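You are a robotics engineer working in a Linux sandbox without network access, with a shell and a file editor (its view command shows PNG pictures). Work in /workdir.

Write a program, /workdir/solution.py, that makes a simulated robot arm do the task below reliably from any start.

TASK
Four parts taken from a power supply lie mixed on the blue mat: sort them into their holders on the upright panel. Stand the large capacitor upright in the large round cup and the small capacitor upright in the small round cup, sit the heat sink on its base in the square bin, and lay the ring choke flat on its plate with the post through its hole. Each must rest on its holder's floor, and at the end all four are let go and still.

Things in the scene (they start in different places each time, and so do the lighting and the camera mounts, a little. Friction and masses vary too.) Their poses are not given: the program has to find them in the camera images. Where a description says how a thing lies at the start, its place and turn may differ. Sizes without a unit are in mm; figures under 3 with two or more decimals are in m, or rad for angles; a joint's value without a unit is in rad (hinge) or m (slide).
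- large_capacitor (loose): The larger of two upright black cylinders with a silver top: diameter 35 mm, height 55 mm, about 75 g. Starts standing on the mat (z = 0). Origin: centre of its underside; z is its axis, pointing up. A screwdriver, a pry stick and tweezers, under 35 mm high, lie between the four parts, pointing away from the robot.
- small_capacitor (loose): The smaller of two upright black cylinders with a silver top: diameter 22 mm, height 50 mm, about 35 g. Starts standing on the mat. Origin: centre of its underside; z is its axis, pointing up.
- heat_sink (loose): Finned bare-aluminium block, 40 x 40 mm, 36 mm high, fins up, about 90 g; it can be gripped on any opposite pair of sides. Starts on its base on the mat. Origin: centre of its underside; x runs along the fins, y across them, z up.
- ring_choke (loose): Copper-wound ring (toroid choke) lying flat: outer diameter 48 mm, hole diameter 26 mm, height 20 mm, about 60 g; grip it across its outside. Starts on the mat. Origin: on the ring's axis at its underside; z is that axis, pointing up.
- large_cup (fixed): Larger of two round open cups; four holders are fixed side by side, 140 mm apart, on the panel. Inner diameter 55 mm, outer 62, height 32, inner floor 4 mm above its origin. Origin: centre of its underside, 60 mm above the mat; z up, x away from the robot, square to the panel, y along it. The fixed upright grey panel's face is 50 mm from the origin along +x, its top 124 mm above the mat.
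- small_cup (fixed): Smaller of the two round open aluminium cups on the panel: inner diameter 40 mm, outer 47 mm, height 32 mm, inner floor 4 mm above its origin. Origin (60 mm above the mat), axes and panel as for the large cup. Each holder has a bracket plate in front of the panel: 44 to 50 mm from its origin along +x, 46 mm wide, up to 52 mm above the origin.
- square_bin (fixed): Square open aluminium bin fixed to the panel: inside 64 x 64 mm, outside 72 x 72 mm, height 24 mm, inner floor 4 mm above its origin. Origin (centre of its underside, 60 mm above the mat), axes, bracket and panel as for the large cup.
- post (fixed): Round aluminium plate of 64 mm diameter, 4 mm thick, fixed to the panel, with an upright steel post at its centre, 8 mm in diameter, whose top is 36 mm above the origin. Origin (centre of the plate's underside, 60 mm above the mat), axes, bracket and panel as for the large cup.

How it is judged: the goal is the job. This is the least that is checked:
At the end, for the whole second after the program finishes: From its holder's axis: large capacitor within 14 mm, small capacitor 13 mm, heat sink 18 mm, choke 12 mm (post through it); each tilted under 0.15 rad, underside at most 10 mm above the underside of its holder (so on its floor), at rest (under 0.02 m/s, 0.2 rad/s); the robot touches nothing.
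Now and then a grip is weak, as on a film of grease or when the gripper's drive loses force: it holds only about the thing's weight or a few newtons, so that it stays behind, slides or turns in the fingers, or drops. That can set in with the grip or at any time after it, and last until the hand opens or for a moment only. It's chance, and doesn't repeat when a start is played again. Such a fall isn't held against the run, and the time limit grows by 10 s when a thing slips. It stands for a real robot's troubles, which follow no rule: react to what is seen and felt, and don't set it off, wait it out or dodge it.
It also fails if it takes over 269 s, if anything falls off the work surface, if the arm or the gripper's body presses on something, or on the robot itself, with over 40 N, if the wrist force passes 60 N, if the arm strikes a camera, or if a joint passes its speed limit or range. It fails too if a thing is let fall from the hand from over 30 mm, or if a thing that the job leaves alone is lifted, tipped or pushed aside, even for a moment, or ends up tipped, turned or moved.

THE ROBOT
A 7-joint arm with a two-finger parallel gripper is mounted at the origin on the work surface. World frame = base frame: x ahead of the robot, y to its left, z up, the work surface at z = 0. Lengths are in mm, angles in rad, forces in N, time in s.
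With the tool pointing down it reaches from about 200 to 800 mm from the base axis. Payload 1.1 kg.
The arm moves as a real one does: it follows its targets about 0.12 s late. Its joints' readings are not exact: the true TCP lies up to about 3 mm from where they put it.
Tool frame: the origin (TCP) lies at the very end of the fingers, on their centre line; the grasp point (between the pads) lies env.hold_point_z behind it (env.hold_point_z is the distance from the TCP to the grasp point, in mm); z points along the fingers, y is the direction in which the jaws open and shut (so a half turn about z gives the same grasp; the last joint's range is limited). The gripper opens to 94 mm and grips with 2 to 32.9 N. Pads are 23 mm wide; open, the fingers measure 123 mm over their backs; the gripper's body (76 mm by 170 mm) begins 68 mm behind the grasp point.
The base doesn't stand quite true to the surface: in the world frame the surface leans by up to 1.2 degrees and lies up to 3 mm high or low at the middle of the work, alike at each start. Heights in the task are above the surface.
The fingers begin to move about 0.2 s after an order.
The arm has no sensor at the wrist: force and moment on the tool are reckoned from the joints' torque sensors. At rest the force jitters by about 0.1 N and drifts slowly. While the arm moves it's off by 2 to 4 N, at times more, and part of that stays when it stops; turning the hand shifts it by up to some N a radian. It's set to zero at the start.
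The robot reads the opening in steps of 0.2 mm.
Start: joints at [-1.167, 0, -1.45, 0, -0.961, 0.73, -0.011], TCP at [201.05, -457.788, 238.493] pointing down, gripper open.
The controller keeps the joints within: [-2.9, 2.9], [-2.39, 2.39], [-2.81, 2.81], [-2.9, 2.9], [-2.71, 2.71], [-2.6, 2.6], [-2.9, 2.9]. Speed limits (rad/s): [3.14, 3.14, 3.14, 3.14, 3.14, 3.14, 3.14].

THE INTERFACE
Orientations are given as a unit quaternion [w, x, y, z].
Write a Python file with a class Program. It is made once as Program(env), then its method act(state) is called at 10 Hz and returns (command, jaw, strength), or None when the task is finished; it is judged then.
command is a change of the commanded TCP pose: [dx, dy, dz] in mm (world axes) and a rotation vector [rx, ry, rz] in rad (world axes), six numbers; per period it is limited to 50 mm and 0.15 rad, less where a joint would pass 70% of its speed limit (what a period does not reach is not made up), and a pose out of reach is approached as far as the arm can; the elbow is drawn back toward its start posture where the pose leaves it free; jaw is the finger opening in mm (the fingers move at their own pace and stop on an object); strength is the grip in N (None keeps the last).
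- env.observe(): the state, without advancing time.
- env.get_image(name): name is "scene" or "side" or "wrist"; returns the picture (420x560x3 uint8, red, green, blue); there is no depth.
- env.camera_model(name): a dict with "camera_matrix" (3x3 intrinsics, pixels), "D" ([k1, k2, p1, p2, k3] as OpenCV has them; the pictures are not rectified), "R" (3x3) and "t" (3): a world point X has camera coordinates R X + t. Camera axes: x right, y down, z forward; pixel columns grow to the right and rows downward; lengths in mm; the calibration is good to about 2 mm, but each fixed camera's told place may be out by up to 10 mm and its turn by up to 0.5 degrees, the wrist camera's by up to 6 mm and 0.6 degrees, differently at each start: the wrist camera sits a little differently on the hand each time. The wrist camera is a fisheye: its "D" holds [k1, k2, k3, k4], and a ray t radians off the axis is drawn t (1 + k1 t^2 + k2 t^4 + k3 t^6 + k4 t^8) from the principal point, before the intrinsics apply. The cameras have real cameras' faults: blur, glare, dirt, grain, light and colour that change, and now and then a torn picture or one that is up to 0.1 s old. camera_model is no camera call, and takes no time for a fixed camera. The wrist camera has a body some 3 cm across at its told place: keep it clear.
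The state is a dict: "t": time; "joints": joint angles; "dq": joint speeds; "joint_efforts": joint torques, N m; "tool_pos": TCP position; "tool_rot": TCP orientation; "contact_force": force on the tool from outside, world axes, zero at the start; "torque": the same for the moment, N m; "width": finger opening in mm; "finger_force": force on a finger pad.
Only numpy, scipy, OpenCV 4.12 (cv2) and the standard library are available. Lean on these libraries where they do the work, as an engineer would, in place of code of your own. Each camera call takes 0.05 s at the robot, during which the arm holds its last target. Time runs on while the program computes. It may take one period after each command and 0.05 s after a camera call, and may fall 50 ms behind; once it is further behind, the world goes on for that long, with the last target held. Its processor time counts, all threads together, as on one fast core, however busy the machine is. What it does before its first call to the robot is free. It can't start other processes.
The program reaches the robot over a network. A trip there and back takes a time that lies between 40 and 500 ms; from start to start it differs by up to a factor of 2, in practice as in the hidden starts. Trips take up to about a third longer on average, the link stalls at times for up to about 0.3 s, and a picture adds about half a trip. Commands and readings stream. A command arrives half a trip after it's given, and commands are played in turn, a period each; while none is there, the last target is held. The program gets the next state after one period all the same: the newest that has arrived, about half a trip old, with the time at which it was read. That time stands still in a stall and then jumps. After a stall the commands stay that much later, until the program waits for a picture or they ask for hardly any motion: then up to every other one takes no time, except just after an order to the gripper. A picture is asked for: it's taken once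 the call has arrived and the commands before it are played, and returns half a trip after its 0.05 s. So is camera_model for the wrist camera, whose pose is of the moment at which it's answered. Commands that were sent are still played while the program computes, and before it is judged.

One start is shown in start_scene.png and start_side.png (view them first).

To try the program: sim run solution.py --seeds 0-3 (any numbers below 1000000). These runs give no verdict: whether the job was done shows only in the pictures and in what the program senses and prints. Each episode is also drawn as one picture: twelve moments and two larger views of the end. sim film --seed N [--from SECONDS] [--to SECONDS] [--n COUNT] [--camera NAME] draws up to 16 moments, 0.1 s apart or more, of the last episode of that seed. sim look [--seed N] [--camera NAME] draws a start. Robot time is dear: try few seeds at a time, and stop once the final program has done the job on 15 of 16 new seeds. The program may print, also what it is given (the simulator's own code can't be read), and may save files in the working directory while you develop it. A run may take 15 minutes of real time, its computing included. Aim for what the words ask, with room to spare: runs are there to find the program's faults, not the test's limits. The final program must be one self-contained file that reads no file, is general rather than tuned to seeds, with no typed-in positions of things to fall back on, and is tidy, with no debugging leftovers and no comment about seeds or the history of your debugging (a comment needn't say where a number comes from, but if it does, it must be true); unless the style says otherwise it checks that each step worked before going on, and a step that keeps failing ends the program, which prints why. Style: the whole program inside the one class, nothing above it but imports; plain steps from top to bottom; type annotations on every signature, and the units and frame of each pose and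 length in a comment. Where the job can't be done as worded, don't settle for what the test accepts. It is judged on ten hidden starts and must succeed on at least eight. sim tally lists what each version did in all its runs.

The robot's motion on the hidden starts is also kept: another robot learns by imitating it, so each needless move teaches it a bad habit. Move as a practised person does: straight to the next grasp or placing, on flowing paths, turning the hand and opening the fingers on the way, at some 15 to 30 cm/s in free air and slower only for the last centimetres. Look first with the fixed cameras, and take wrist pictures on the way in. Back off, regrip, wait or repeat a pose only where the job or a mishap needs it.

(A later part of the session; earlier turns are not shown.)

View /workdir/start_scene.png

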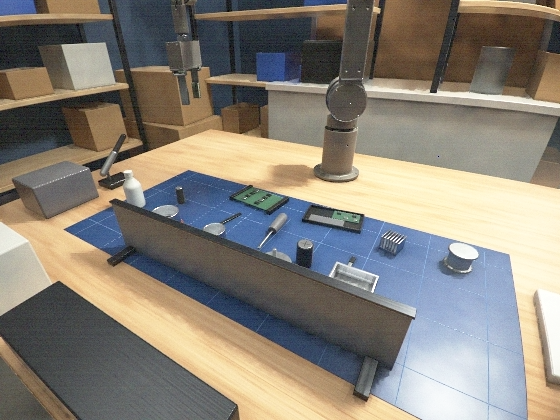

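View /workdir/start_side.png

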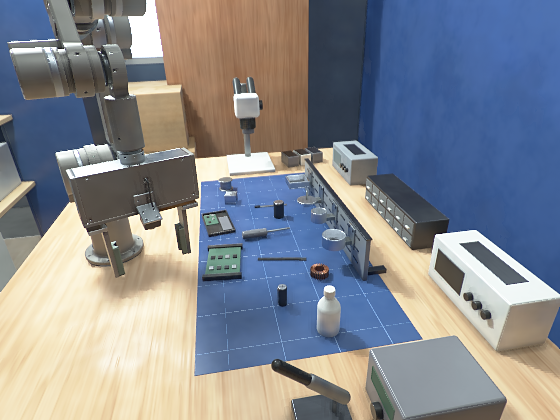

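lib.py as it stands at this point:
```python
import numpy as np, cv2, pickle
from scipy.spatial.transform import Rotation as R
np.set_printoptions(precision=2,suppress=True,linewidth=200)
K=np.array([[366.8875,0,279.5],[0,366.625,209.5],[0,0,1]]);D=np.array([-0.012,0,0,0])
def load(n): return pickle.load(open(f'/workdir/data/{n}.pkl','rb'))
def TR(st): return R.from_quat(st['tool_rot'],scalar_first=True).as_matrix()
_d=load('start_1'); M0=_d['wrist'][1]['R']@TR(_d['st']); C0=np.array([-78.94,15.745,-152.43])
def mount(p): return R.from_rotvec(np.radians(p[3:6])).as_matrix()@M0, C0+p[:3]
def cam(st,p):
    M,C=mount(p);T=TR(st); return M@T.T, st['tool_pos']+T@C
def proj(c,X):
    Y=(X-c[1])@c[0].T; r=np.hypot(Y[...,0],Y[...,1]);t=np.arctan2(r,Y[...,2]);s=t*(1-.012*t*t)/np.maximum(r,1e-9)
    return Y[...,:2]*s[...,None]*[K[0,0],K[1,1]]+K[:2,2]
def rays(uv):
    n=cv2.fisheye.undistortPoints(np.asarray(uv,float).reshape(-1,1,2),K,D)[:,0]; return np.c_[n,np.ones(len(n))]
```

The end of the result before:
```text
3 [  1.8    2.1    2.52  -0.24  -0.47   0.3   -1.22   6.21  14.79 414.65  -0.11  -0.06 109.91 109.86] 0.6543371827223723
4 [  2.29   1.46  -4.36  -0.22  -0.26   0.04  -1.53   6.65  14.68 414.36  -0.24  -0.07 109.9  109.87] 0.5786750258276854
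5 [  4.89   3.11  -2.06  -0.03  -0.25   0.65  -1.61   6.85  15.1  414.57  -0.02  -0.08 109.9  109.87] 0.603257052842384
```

```bash
cd /workdir; cat > h1.py <<'E'
from lib import *
ba=load('ba');o=[]
for s in (3,4,5):
    v,l=load(f'survey_{s}')
    im=v[0][0]; im=np.clip(im*(110/im[230:,100:].mean()),0,255).astype('u1')
    b=cv2.resize(im[220:420,100:540,::-1],None,fx=3.5,fy=3.5,interpolation=cv2.INTER_CUBIC)
    P=np.array([[x,y,z] for x in(-11.5,11.5) for y in(47,-47,61.5,-61.5) for z in (0,-40)])
    for u in proj(mount(ba[s]),P): cv2.circle(b,tuple(((u+.5-[100,220])*3.5).astype(int).tolist()),3,(0,0,255),-1)
    o.append(b)
cv2.imwrite('v.png',np.vstack(o))
# holes
H={}
for s in range(24):
    im=load(f'start_{s}')['wrist'][0]; g=np.log(im.mean(2).astype('f4')+5)
    r=cv2.GaussianBlur(g,(0,0),7)-cv2.GaussianBlur(g,(0,0),3.5)
    h=[]
    for (u0,u1,v0,v1) in [(295,360,255,330),(395,450,255,330)]:
        k=np.unravel_index(r[v0:v1,u0:u1].argmax(),(v1-v0,u1-u0)); h.append((k[1]+u0,k[0]+v0))
    H[s]=np.array(h); print(s,H[s].ravel())
for j in (0,1):
    A=0;b=0
    for s in (3,4,5):
        M,C=mount(ba[s]); d=rays(H[s][j])[0]@M; d/=np.linalg.norm(d); Q=np.eye(3)-np.outer(d,d);A=A+Q;b=b+Q@C
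    X=np.linalg.solve(A,b);print(X,[proj(mount(ba[s]),X)-H[s][j] for s in (3,4,5)])
E
python3 h1.py
```

View /workdir/v.png

```text
0 [347 312 437 306]
1 [307 306 402 303]
2 [333 312 422 309]
3 [337 295 432 290]
4 [328 271 416 268]
5 [341 262 430 260]
6 [348 304 444 298]
7 [320 293 415 289]
8 [318 303 415 263]
9 [348 299 440 294]
10 [308 301 397 297]
11 [334 309 421 305]
12 [337 289 435 286]
13 [350 303 443 298]
14 [341 310 432 304]
15 [302 293 403 290]
16 [326 316 422 312]
17 [329 283 429 280]
18 [341 322 436 317]
19 [316 303 409 300]
20 [337 293 431 289]
21 [332 286 426 282]
22 [332 299 420 294]
23 [337 311 434 306]
[ -50.6     9.12 -103.78] [array([-0.42,  0.04]), array([0.24, 0.12]), array([ 0.14, -0.17])]
[ -49.99   -6.58 -102.38] [array([-0.61, -0.11]), array([-0.29,  0.12]), array([ 0.88, -0.02])]
```

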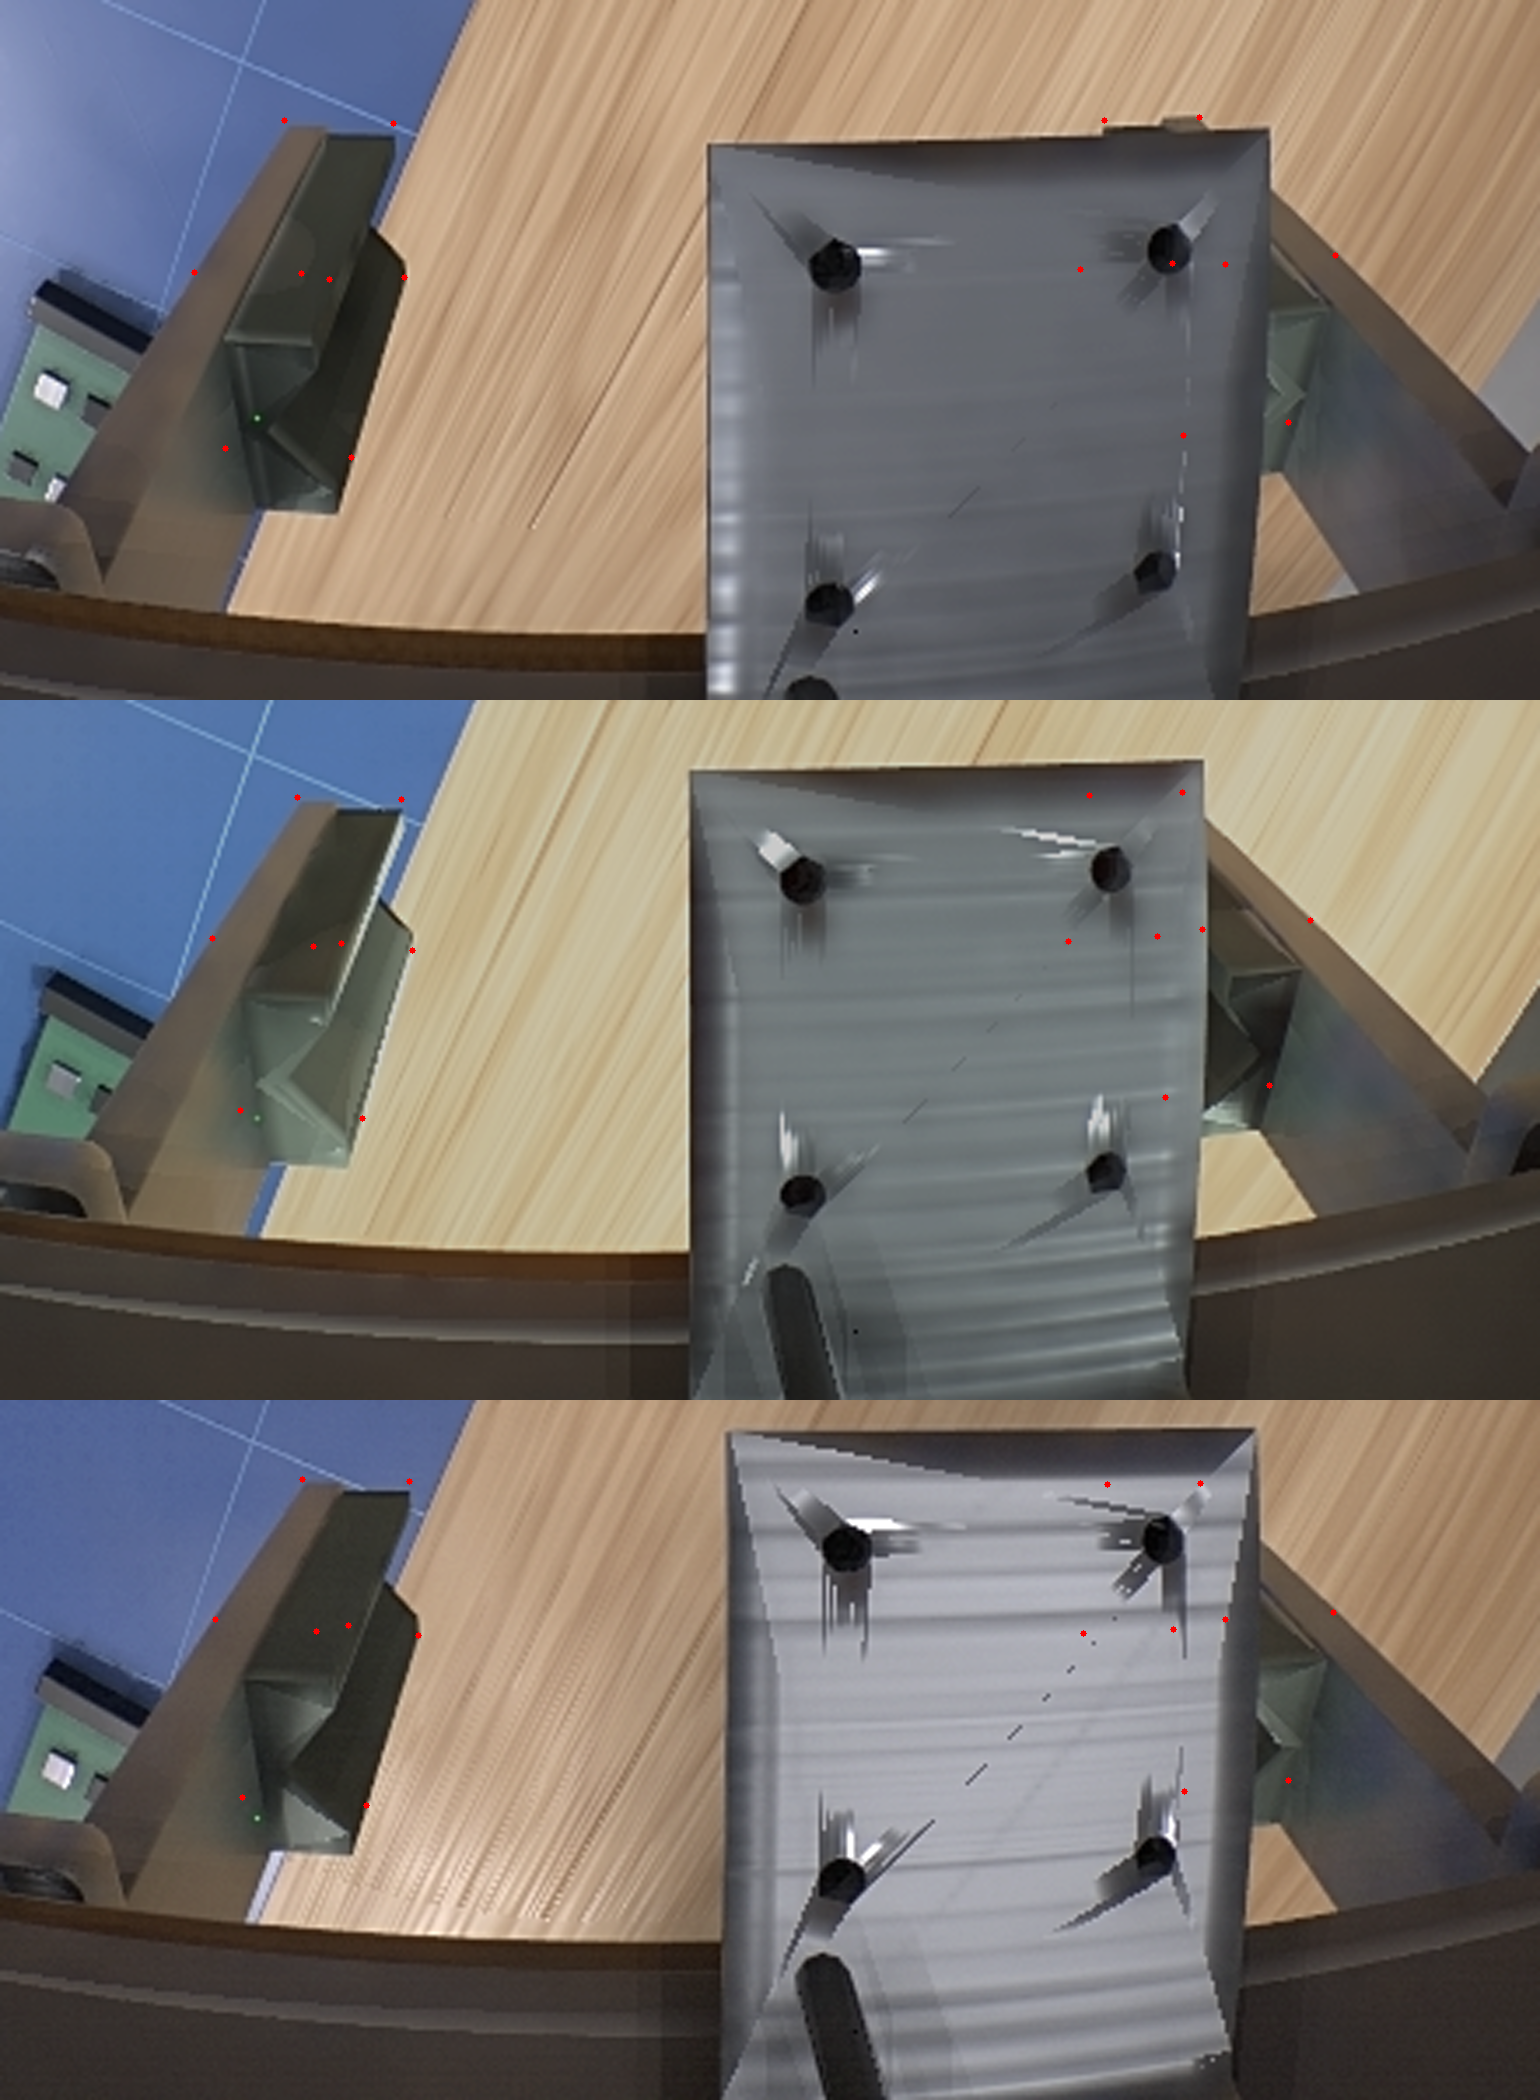

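```bash
cd /workdir; python3 - <<'E'
from lib import *
v,l=load('survey_4')
c=[(1,255,108),(2,425,205),(4,192,68),(3,355,100),(6,365,125),(8,485,185),(8,385,155),(10,143,148),(9,150,50),(11,310,65),(4,50,230),(5,470,50)]
o=[cv2.resize(cv2.getRectSubPix(v[i][0],(100,100),(u,w))[...,::-1],None,fx=4,fy=4,interpolation=cv2.INTER_CUBIC) for i,u,w in c]
cv2.imwrite('v.png',np.vstack([np.hstack(o[i*4:i*4+4]) for i in range(3)]))
o=[cv2.resize(load(f'start_{s}')['scene'][0][130:400,60:540,::-1],None,fx=2,fy=2,interpolation=cv2.INTER_CUBIC) for s in (4,5,6,7,8,9)]
cv2.imwrite('v2.png',np.vstack([np.hstack(o[i*2:i*2+2]) for i in range(3)]))
E
```

View /workdir/v.png

View /workdir/v2.png

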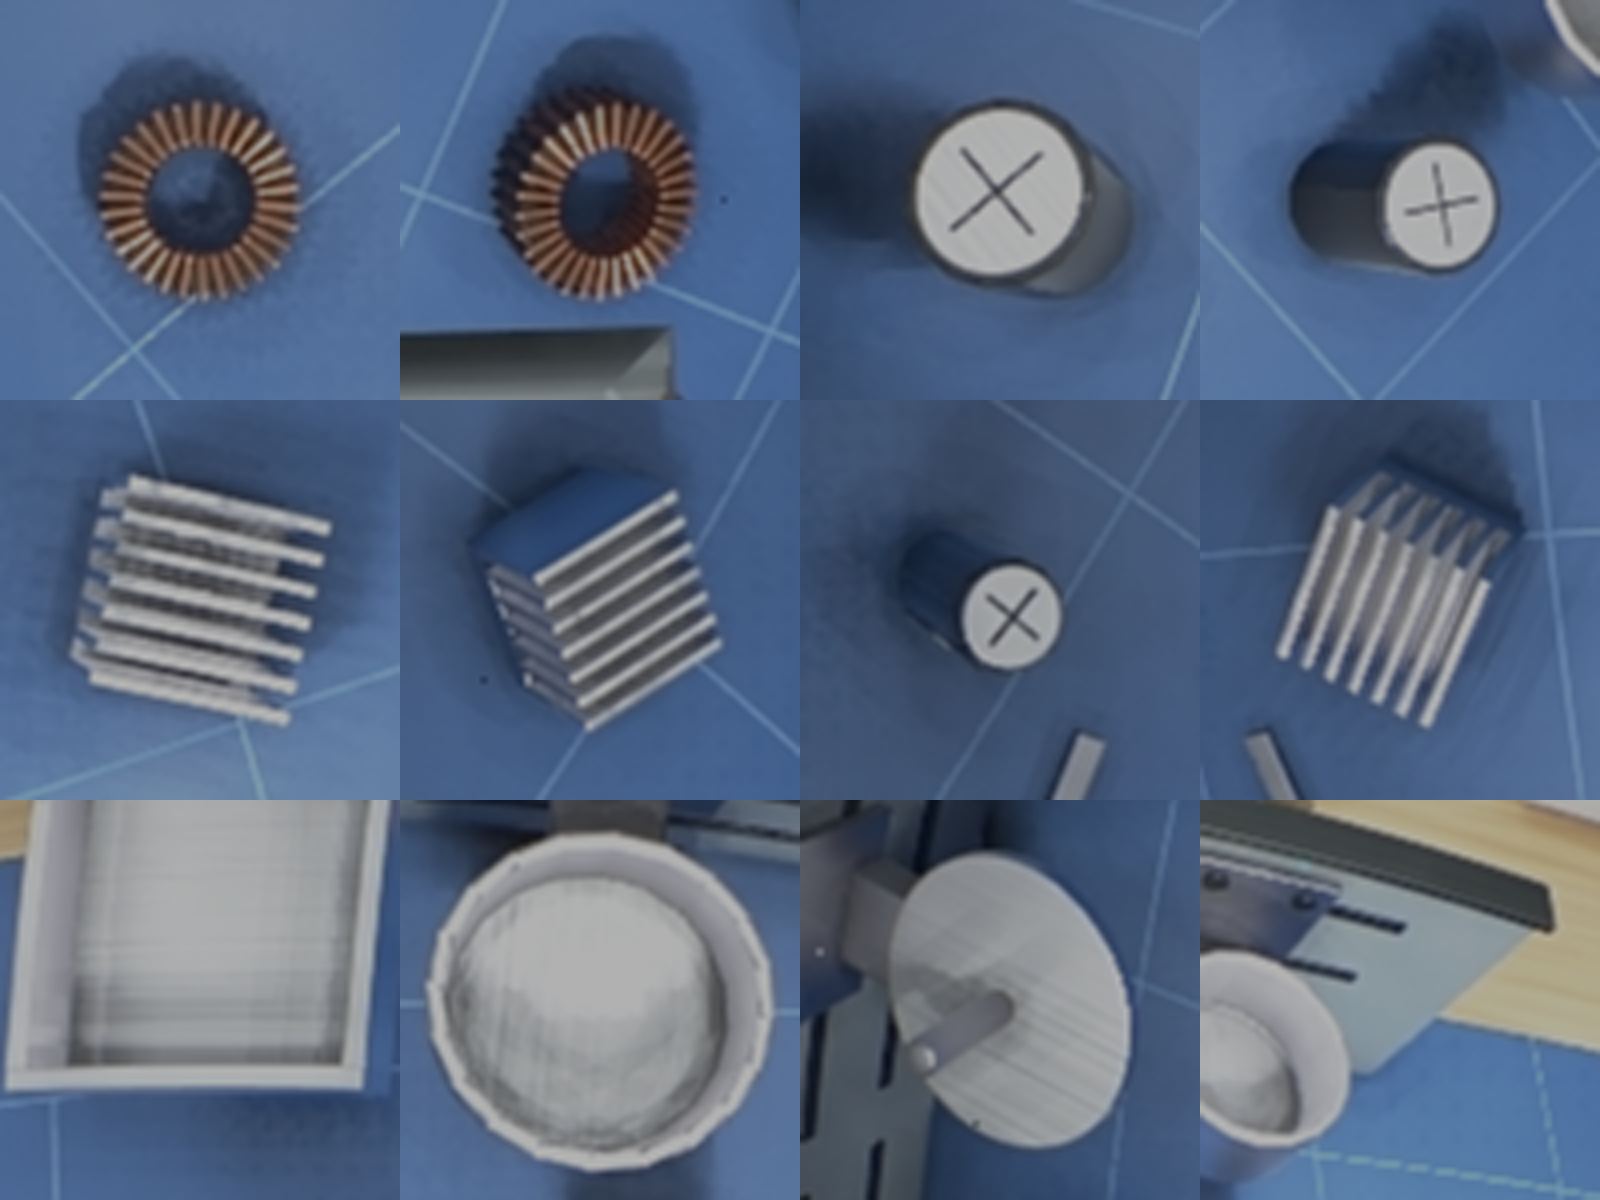

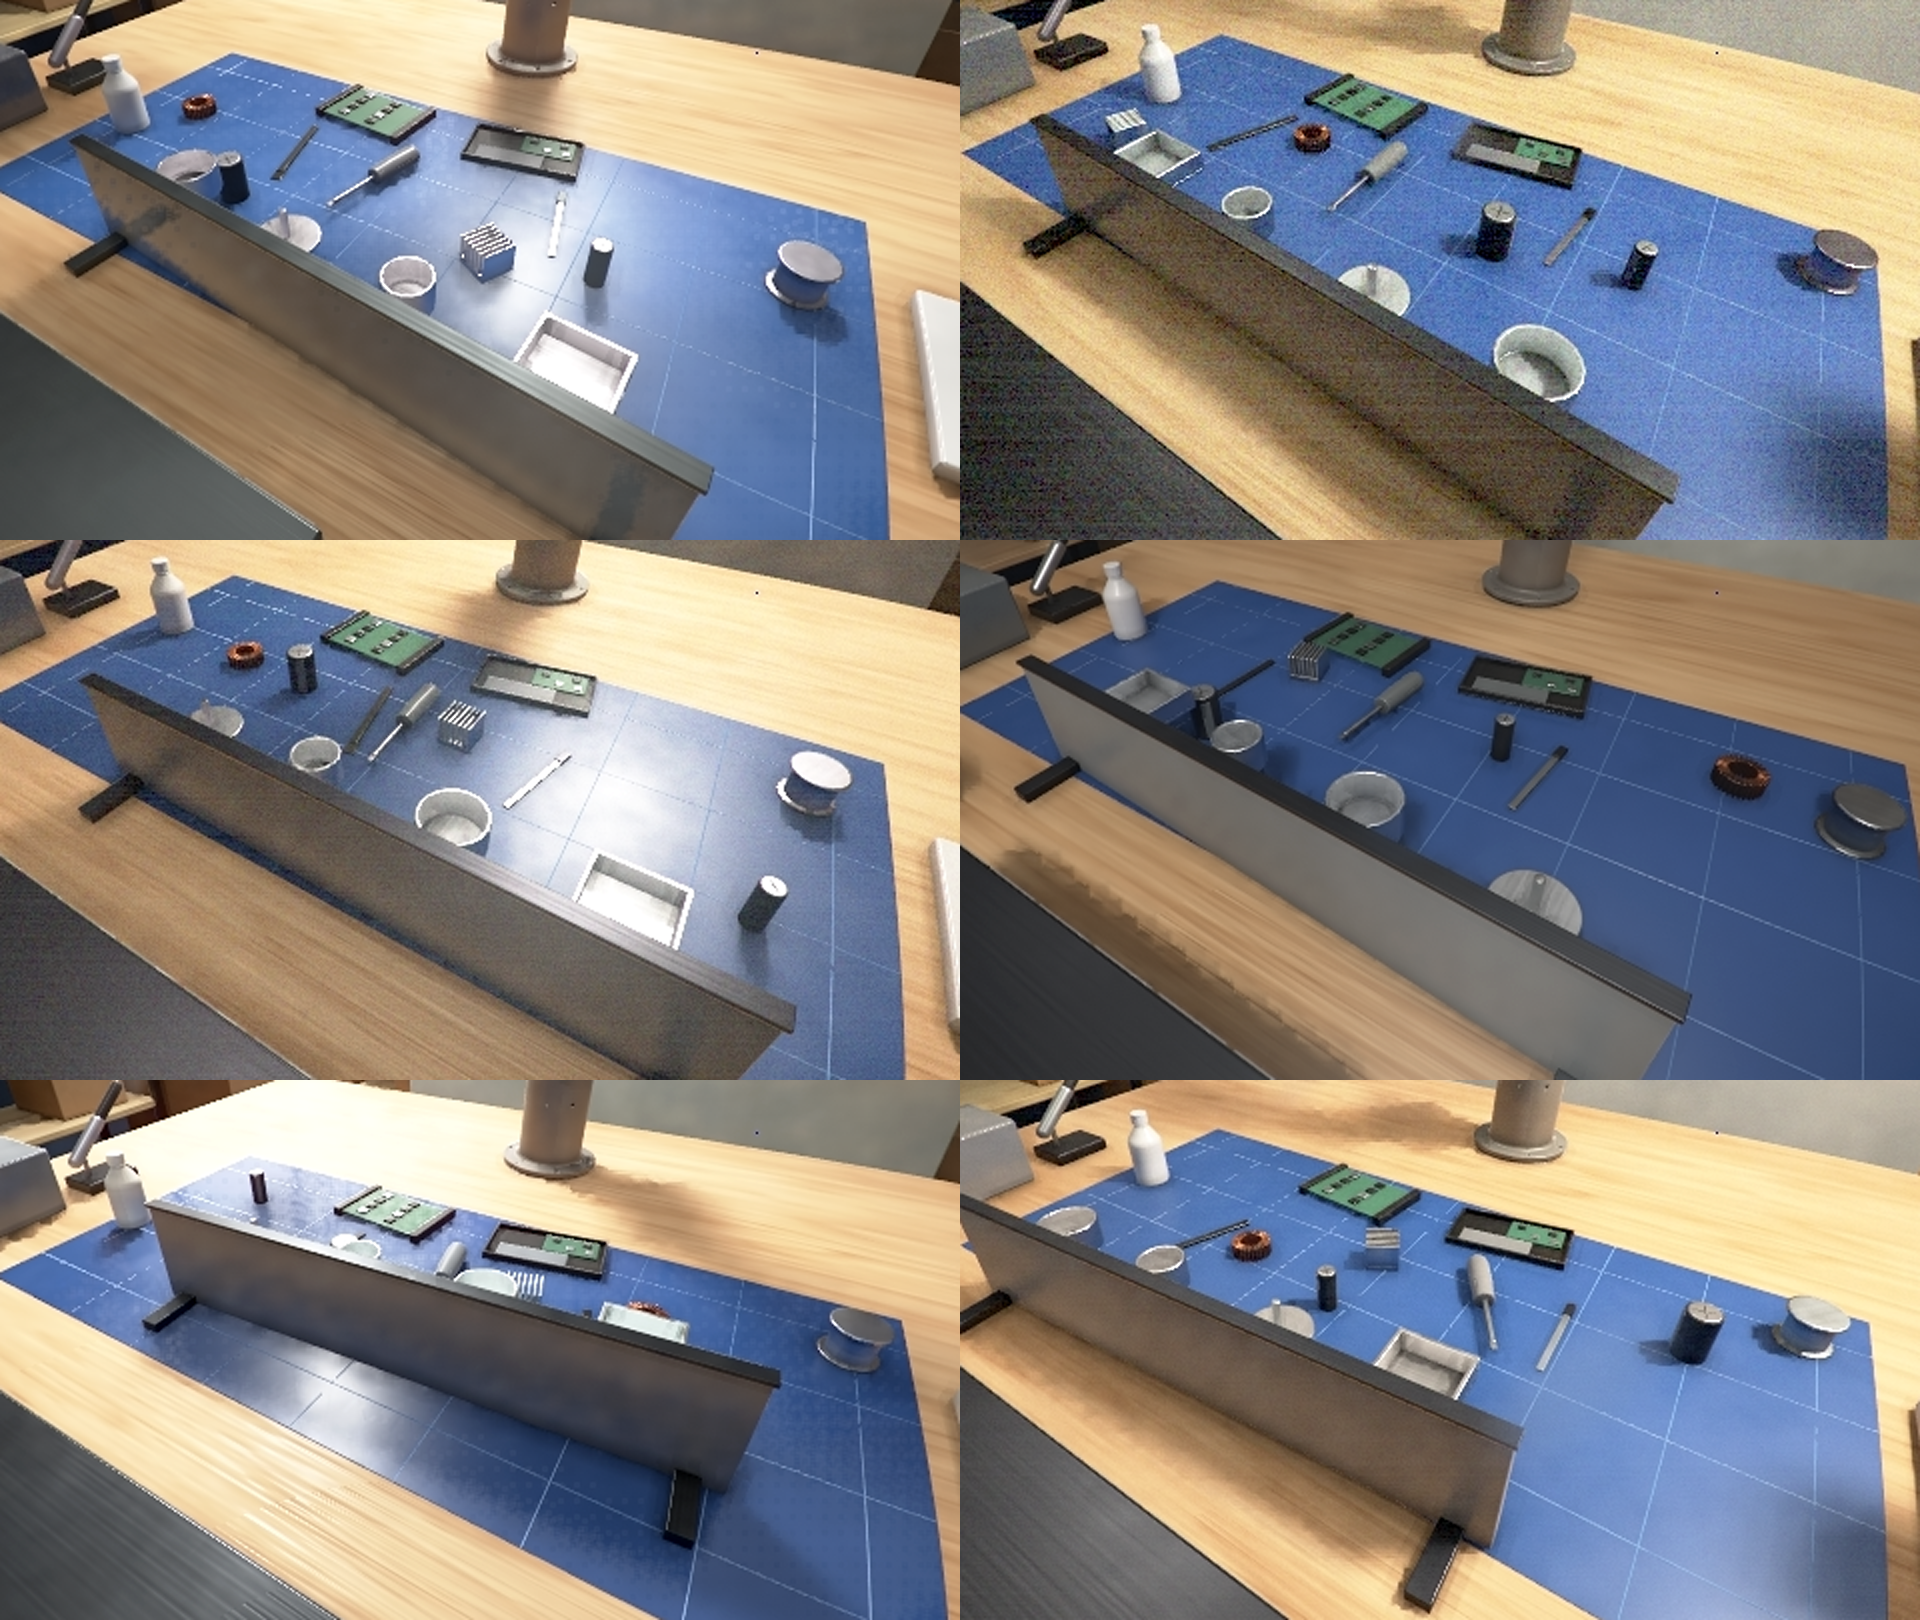

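```bash
cd /workdir; cat > m1.py <<'E'
from lib import *
ba=load('ba');o=[]
for s,i in ((3,5),(4,5),(5,5)):
    v,l=load(f'survey_{s}')
    xs,ys=np.mgrid[560:760:.5,-380:380:.5]
    for z in (124,92):
        X=np.dstack([xs,ys,z-1.5+.0066*(xs-480)+.0149*ys])
        uv=proj(cam(v[i][1],ba[s]),X).astype('f4'); o.append(cv2.remap(v[i][0],uv[...,0],uv[...,1],2)[:330,:,::-1].copy())
cv2.imwrite('v.png',np.vstack(o))
E
python3 m1.py
cat > h2.py <<'E'
from lib import *
from scipy.optimize import least_squares
from scipy.ndimage import map_coordinates
ba=load('ba')
def segs(g):
    xp,zp,y0,y1,yf,xf,yp,xq,xt,xb,zb,dz=g
    return [((xp,y0+1,zp),(xp,y1-1,zp)),((xp+1,y1,zp),(-36,y1,zp+dz)),((xp+1,y0,zp),(-36,y0,zp+dz)),
     ((xf,yf,-3),(xf,yf,-65)),((xf,-yf,-45),(xf,-yf,-68)),((xq,yp,-4),(xq,yp,-42)),((xt,48.5,0),(xt,55,0)),((xb,22,zb),(xb,52,zb))]
def pts(g):
    S=np.array(segs(g));k=np.linspace(0,1,14)[None,:,None]
    return (S[:,:1]+k*(S[:,1:]-S[:,:1])).reshape(-1,3),np.repeat(S[:,1]-S[:,0],14,0)
def back(s,uv,z):
    M,C=mount(ba[s]);d=rays(uv)@M;return C+d*((z-C[2])/d[:,2:])
f=lambda u,v:(u/3.5+100-.5,(v-700)/3.5+220-.5)
a=back(4,[f(691,771),f(1203,760),f(690,1250),f(1198,1200)],-103);print(a);b=back(4,[f(300,1232),f(680,1252)],-79.5);print(b)
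g0=np.array([a[:2,0].mean(),-103,a[1,1],a[0,1],61,-11,47,11,-10,b[:,0].mean(),-79.5,0]);g=g0.copy()
ims={s:cv2.GaussianBlur(np.sqrt(load(f'start_{s}')['wrist'][0].astype('f4')),(0,0),.9) for s in range(24)}
def geom(p,g):
    P,T=pts(g);c=mount(p);u=proj(c,P);t=proj(c,P+.01*T)-u;t/=np.linalg.norm(t,axis=1)[:,None];return u,t[:,::-1]*[1,-1]
def match(s,p,g,r):
    u,n=geom(p,g);k=np.arange(-r,r+.1,.25);q=(u[:,None]+n[:,None]*k[:,None]).astype('f4');nn=n[:,None].astype('f4')*.7
    e=np.linalg.norm(cv2.remap(ims[s],q+nn,None,2)-cv2.remap(ims[s],q-nn,None,2),axis=2)
    return q[np.arange(len(u)),e.argmax(1)],n
ps={}
for s in range(24):
    gx,gy=[cv2.Sobel(ims[s],-1,*d) for d in((1,0),(0,1))];t=((gx+1j*gy)**2).sum(2);t/=abs(t)+1;t=cv2.GaussianBlur(t.real,(0,0),3)+1j*cv2.GaussianBlur(t.imag,(0,0),3)
    best=(-9,0)
    for c in np.mgrid[-6:7:.7,-6:7:.7,-6:7:2].reshape(3,-1).T:
        u,n=geom(np.r_[c,0,0,0],g);u=np.clip(u.round().astype(int),0,[559,419]);sc=(t[u[:,1],u[:,0]]*(n[:,0]-1j*n[:,1])**2).real[:42].mean()
        if sc>best[0]:best=(sc,c)
    p=np.r_[best[1],0,0,0]
    for r in (8,5,3):
        q,n=match(s,p,g,r);p=least_squares(lambda p:np.r_[((geom(p,g)[0]-q)*n).sum(1),p[3:]],p,loss='cauchy').x
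    ps[s]=p
for r in (3,2,1.5):
    m={s:match(s,ps[s],g,r) for s in ps}
    def res(x):
        g=x[:12];P=pts(g)[0];o=[(g-g0)*[0,0,0,0,.3,.3,3,.3,0,0,.1,0]]
        for s in ps:
            p=x[12+6*s:18+6*s];e=((proj(mount(p),P)-m[s][0])*m[s][1]).sum(1);o+= [e/(1+(e/.6)**2)**.25,p[3:]*.3]
            if s in ba:o.append((p-ba[s][:6])*[2,2,2,10,10,10])
        return np.concatenate(o)
    x=least_squares(res,np.r_[g,np.concatenate([ps[s] for s in ps])],max_nfev=15).x;g=x[:12];ps={s:x[12+6*s:18+6*s] for s in ps};print(g,np.median(abs(res(x))))
for s in ps:print(s,ps[s],ba[s][:6] if s in ba else '')
A=np.array(list(ps.values()));print(A.mean(0),A.std(0));pickle.dump(ps,open('data/mounts.pkl','wb'))
E
OMP_NUM_THREADS=2 python3 h2.py
```

View /workdir/v.png

```text
[[ -55.77   14.25 -103.  ]
 [ -55.97  -10.67 -103.  ]
 [ -27.03   13.63 -103.  ]
 [ -27.97  -16.41 -103.  ]]
[[ -6.03  43.46 -79.5 ]
 [ -5.15  12.86 -79.5 ]]
[ -60.58 -114.59   -5.19   14.71   61.97  -11.02   47.13   11.36  -10.69  -15.64  -90.95   -0.65] 0.38511262692853765
[ -59.71 -112.45   -6.05   14.63   62.35  -10.67   47.16   11.11  -10.62  -15.22  -90.47   -1.21] 0.38968070387086384
[ -58.94 -110.51   -6.94   14.51   62.32  -10.75   47.1    10.83  -10.69  -13.52  -88.68   -1.72] 0.3748635104859929
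0 [ 0.29  3.28  2.01 -1.43 -0.4  -0.31] 
1 [ 1.45 -1.67  2.23 -1.27 -0.16  0.82] 
2 [-1.96  1.8  -1.52 -0.9   0.03  0.45] 
3 [ 2.63  2.02  3.18 -0.61 -0.35  0.12] [ 1.8   2.1   2.52 -0.24 -0.47  0.3 ]
4 [ 2.13  1.4  -4.36 -0.2  -0.23 -0.06] [ 2.29  1.46 -4.36 -0.22 -0.26  0.04]
5 [ 4.23  2.9  -2.65  0.01 -0.15  0.53] [ 4.89  3.11 -2.06 -0.03 -0.25  0.65]
6 [ 0.57  2.77  4.99 -0.02 -0.22 -0.36] 
7 [ 2.58 -0.44  1.83 -0.91 -0.08 -0.02] 
8 [ 2.13 -0.56  2.84 -1.14  0.36  1.44] 
9 [ 0.9   2.99  1.47 -0.28 -0.1  -0.3 ] 
10 [-0.55 -1.11 -2.16 -1.04 -0.55  0.3 ] 
11 [-3.91  1.74 -0.51  0.01  0.37  0.25] 
12 [ 2.14  1.43  4.43  0.14 -0.39 -0.03] 
13 [ 2.33  2.77  4.05 -0.74  0.69  0.64] 
14 [-1.62  3.09  2.36 -0.05 -0.12  0.35] 
15 [ 3.07 -2.38  2.71 -0.82 -0.95 -0.1 ] 
16 [-1.02  0.29  3.53 -0.81 -0.12  0.24] 
17 [ 4.04  0.48  3.48 -0.09 -0.4  -0.04] 
18 [-0.82  1.78  5.83 -0.7   0.35  0.92] 
19 [-3.05  0.75 -4.42 -1.36 -0.21 -0.84] 
20 [ 2.91  1.79  2.36 -1.04 -0.3  -0.1 ] 
21 [ 2.74  0.89  1.43 -0.22 -0.12 -0.27] 
22 [ 0.42  1.5  -0.65 -0.87  0.2   0.28] 
23 [ 2.84  1.5   5.66 -1.54  0.34  0.9 ] 
[ 1.02  1.21  1.59 -0.66 -0.1   0.2 ] [2.16 1.52 2.87 0.51 0.35 0.49]
```

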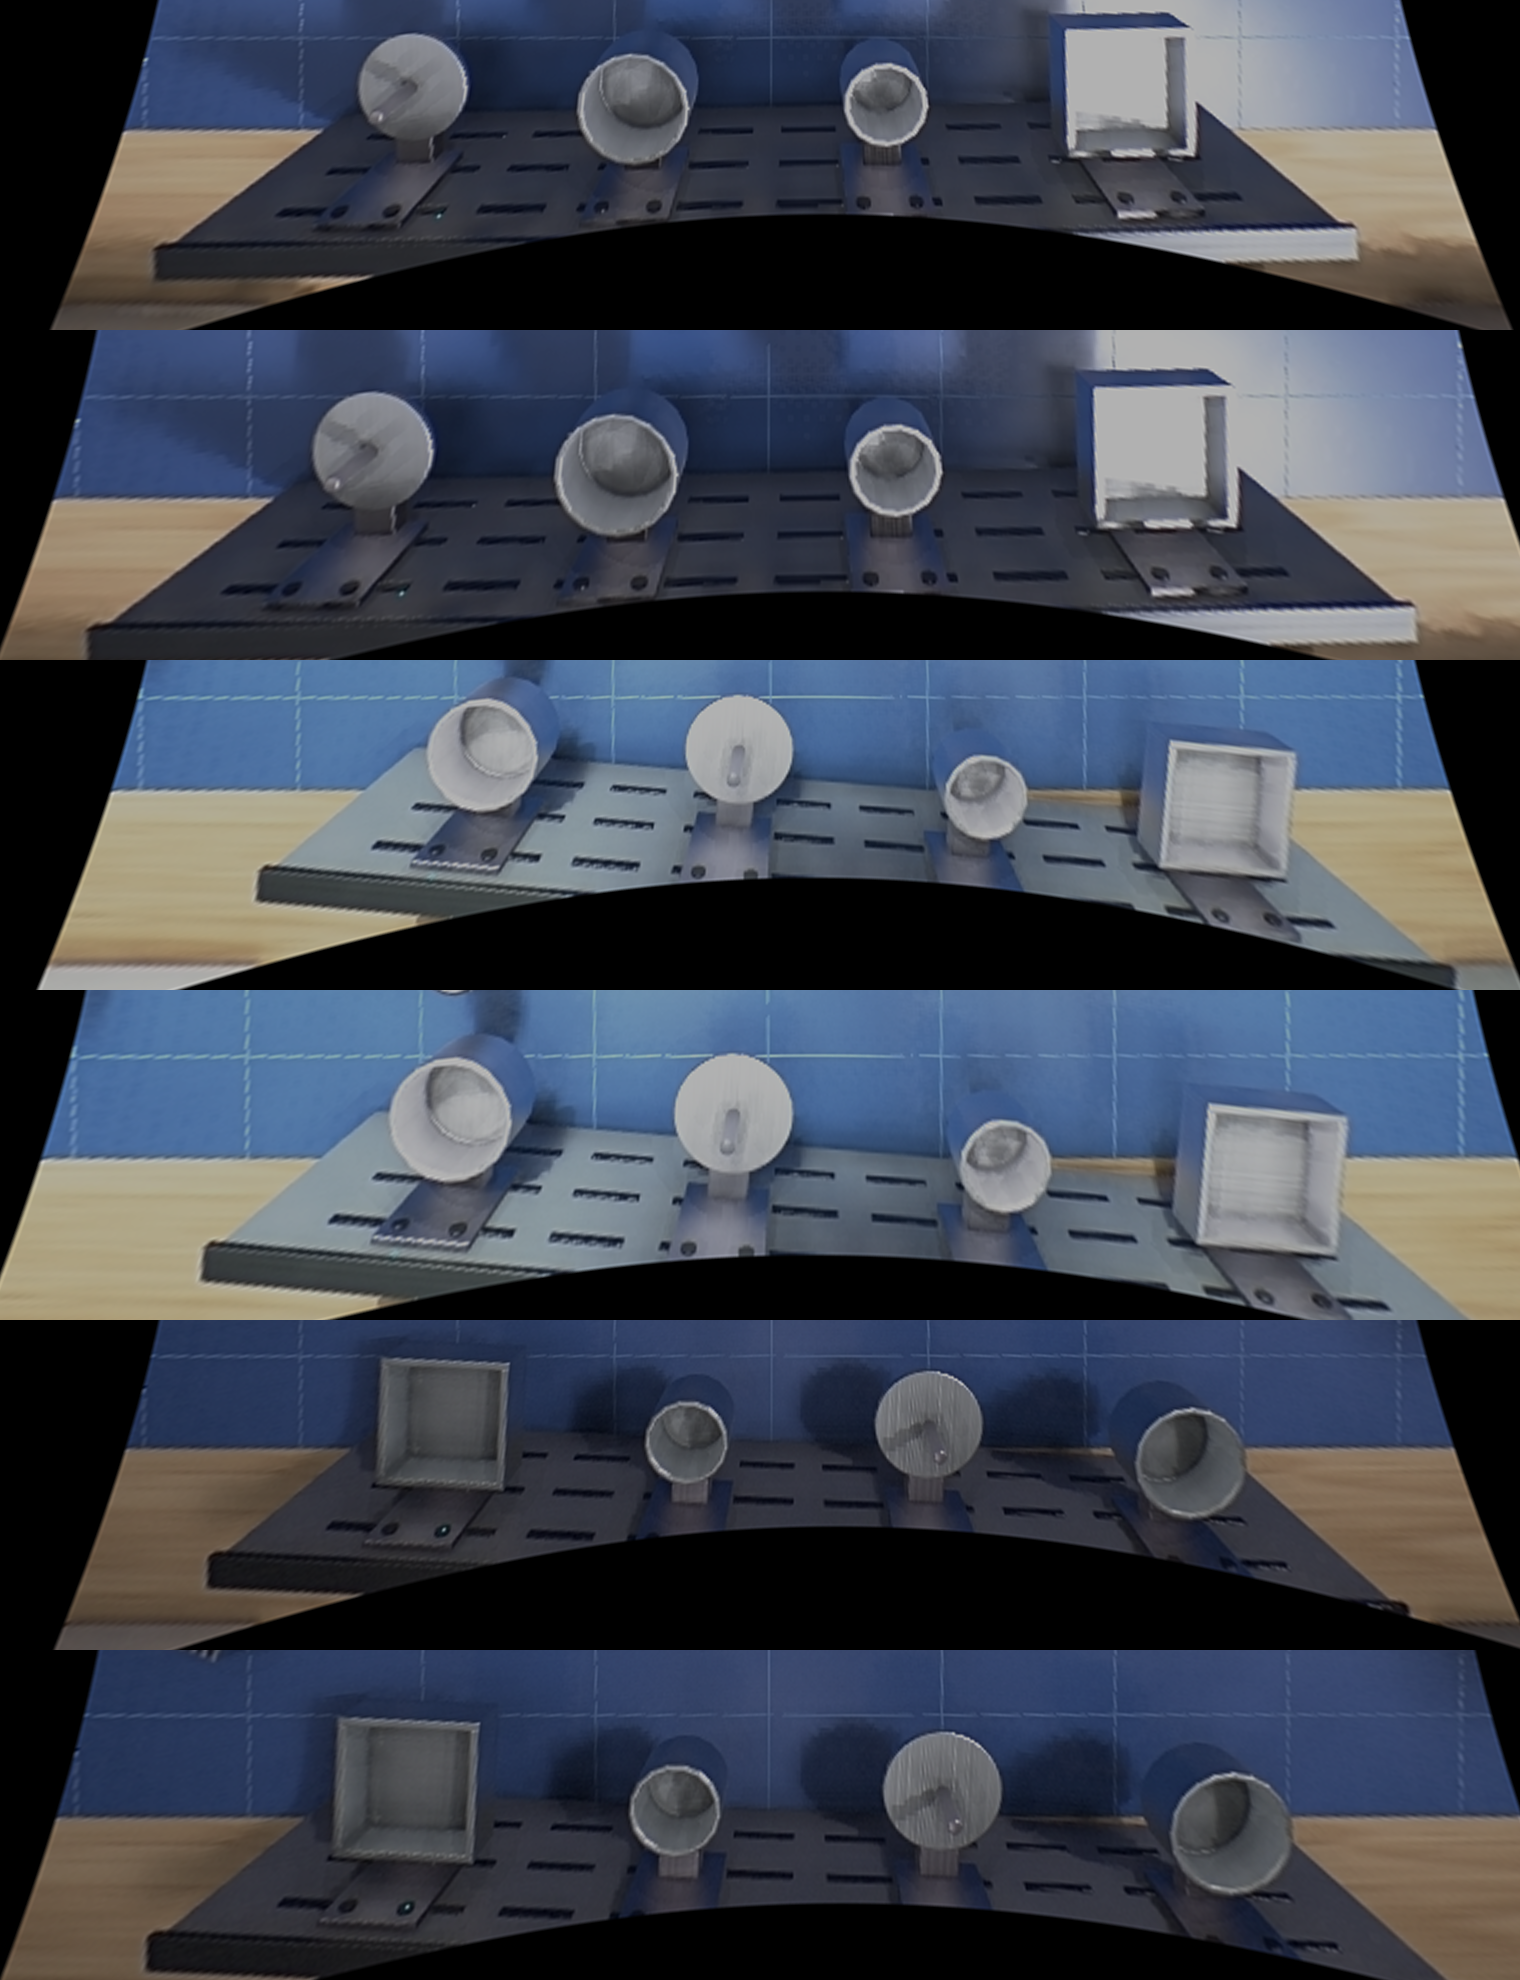

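```bash
cd /workdir; sed -i 's/61,-11,47,11,-10,b\[:,0\].mean(),-79.5,0\])/60.5,-11,47,11,-10,b[:,0].mean()-18,-100,-9])/; s/\[0,0,0,0,.3,.3,3,.3,0,0,.1,0\]/[0,0,0,0,.3,.3,3,.3,0,0,0,0]/; s/for r in (3,2,1.5)/for r in (3,2.5,2,1.5,1.5)/; s/((xf,yf,-3),(xf,yf,-65)),((xf,-yf,-45),(xf,-yf,-68))/((xf,yf-yt,-3),(xf,yf,-65)),((xf,-yf+yt*20\/62,-45),(xf,-yf,-65))/; s/xb,zb,dz=g/xb,zb,dz,yt=g/; s/-100,-9\])/-100,-9,1])/; s/.3,0,0,0,0\]/.3,0,0,0,0,0]/; s/x\[:12\]/x[:13]/g; s/12+6\*s:18+6\*s/13+6*s:19+6*s/g' h2.py; OMP_NUM_THREADS=2 python3 h2.py
cat > h3.py <<'E'
from lib import *
from scipy.optimize import least_squares
exec(open('ba.py').read().split('out={}')[0])
def check(ps):
  O=[]
  for s in ps:
    d=load(f'start_{s}');M,C=cam(d['st'],ps[s]);r=rays(ridge(d['wrist'][0]))@M;n=np.array([-.0066,-.0149,1]);X=C+r*((np.array([480,0,-1.5])-C)@n/(r@n))[:,None]
    X=X[(X[:,1]<-300)&(X[:,0]<450)]
    def res(p):
        e=(X[:,:2]-[414.5,0]-p+55)%109.9-55;return np.where(abs(e[:,0])<abs(e[:,1]),e[:,0],e[:,1])
    O.append(least_squares(res,[0,0],loss='cauchy',f_scale=2).x)
  O=np.array(O);print(O.T,O.mean(0),O.std(0))
if __name__=='__main__':
  ps=load('mounts');check(ps);check({s:np.zeros(6) for s in ps})
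E
python3 h3.py
```

```text
[[ -55.77   14.25 -103.  ]
 [ -55.97  -10.67 -103.  ]
 [ -27.03   13.63 -103.  ]
 [ -27.97  -16.41 -103.  ]]
[[ -6.03  43.46 -79.5 ]
 [ -5.15  12.86 -79.5 ]]
[ -57.17 -107.67   -7.68   14.73   60.72  -10.99   46.98   12.14  -11.15  -29.72 -105.8    -8.83    0.2 ] 0.45825739653263575
[ -55.77 -104.31   -9.54   14.6    62.85   -9.27   46.82   10.18  -11.23  -27.53 -103.6    -7.7     0.48] 0.449911308978845
[ -55.53 -103.69  -10.11   14.35   63.05   -9.46   46.87   10.87  -11.21  -26.51 -102.55   -7.5     0.84] 0.4053007520713346
[ -55.83 -104.38   -9.83   14.27   62.93   -9.64   46.95   11.41  -11.07  -27.25 -103.28   -7.65    0.89] 0.3856811985105374
[ -56.08 -104.99   -9.5    14.3    62.96   -9.68   46.98   11.55  -10.99  -28.16 -104.19   -7.81    0.95] 0.39099062840715165
0 [-1.54  3.8  -0.15 -0.68 -0.84 -1.  ] 
1 [ 1.33 -2.81  0.62 -1.56  0.79  0.72] 
2 [-2.91  1.98 -2.41 -0.54 -0.46 -0.34] 
3 [ 2.58  2.03  2.76 -0.18 -0.29  0.24] [ 1.8   2.1   2.52 -0.24 -0.47  0.3 ]
4 [ 3.41  1.23 -3.11 -0.34 -0.21 -0.14] [ 2.29  1.46 -4.36 -0.22 -0.26  0.04]
5 [ 2.94  3.24 -3.53  0.03 -0.43  0.94] [ 4.89  3.11 -2.06 -0.03 -0.25  0.65]
6 [ 2.86  2.96  4.86 -0.91 -0.5  -0.5 ] 
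7 [ 1.99 -0.52  0.14 -0.73 -0.54 -0.87] 
8 [ 0.45 -0.59  0.21 -0.55 -0.38  0.08] 
9 [-3.72  3.37 -2.12  0.68  0.91 -0.92] 
10 [ 0.7  -2.96 -3.52 -2.45  1.32  0.58] 
11 [-1.08  1.77 -1.01 -1.1   0.2   0.17] 
12 [ 2.65  2.65  1.59 -0.96 -1.    1.78] 
13 [ 0.22  3.02  4.8   0.29  0.12 -0.25] 
14 [-1.32  2.65  3.25 -0.03 -0.33 -0.26] 
15 [ 3.46 -4.39 -0.24 -2.05  0.94 -0.28] 
16 [-1.53 -0.02 -2.72 -2.55  0.71 -1.15] 
17 [-4.39  0.93  3.53 -0.75  0.07  2.02] 
18 [ 0.2   2.26  4.52 -1.18 -0.32  0.26] 
19 [-2.75  0.33 -2.9  -0.46  0.68  0.52] 
20 [ 2.96  1.57  2.7  -0.31  0.09  0.46] 
21 [ 2.77  1.1   0.41 -0.23 -0.46 -0.71] 
22 [ 0.54  1.39 -5.23 -2.8   1.4  -0.53] 
23 [ 1.96  1.86  5.04 -1.14 -0.54 -0.32] 
[ 0.49  1.12  0.31 -0.85  0.04  0.02] [2.35 2.07 3.03 0.87 0.67 0.79]
[[ -0.42  10.49  -1.85   0.6   -0.59  -0.31  -0.89  -2.5   -1.65   9.    17.39   0.39   0.35  -0.85   0.02  14.15  13.11   7.27   0.89  12.39   2.19  -3.    17.98  -2.04]
 [ -6.27  -2.16  -6.33   1.3   -0.81  -0.76  -5.78  -5.    -4.56   0.05  -7.07  -5.75  -2.98  -2.52  -2.33  -6.91 -16.53  -8.44  -6.59  -2.77   2.97  -5.13 -14.71  -7.08]] [ 3.84 -4.84] [6.69 4.34]
[[ 0.13  3.71 -3.41  2.1  -0.48  0.11  0.23  0.85  0.57 -1.06  3.05 -6.26  4.2  -2.25 -0.06  7.11 -0.1   2.88 -0.49  3.85  1.2  -0.11 -1.55 -0.78]
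 [ 3.38  4.05  0.74  0.14 -2.   -7.32  1.01  1.89 -0.02 -3.62  3.58  0.65 -1.6  -4.13  0.65  3.41  2.58 -4.92  1.77 -1.6   1.   -3.63 -0.78  1.36]] [ 0.56 -0.14] [2.7 2.9]
```

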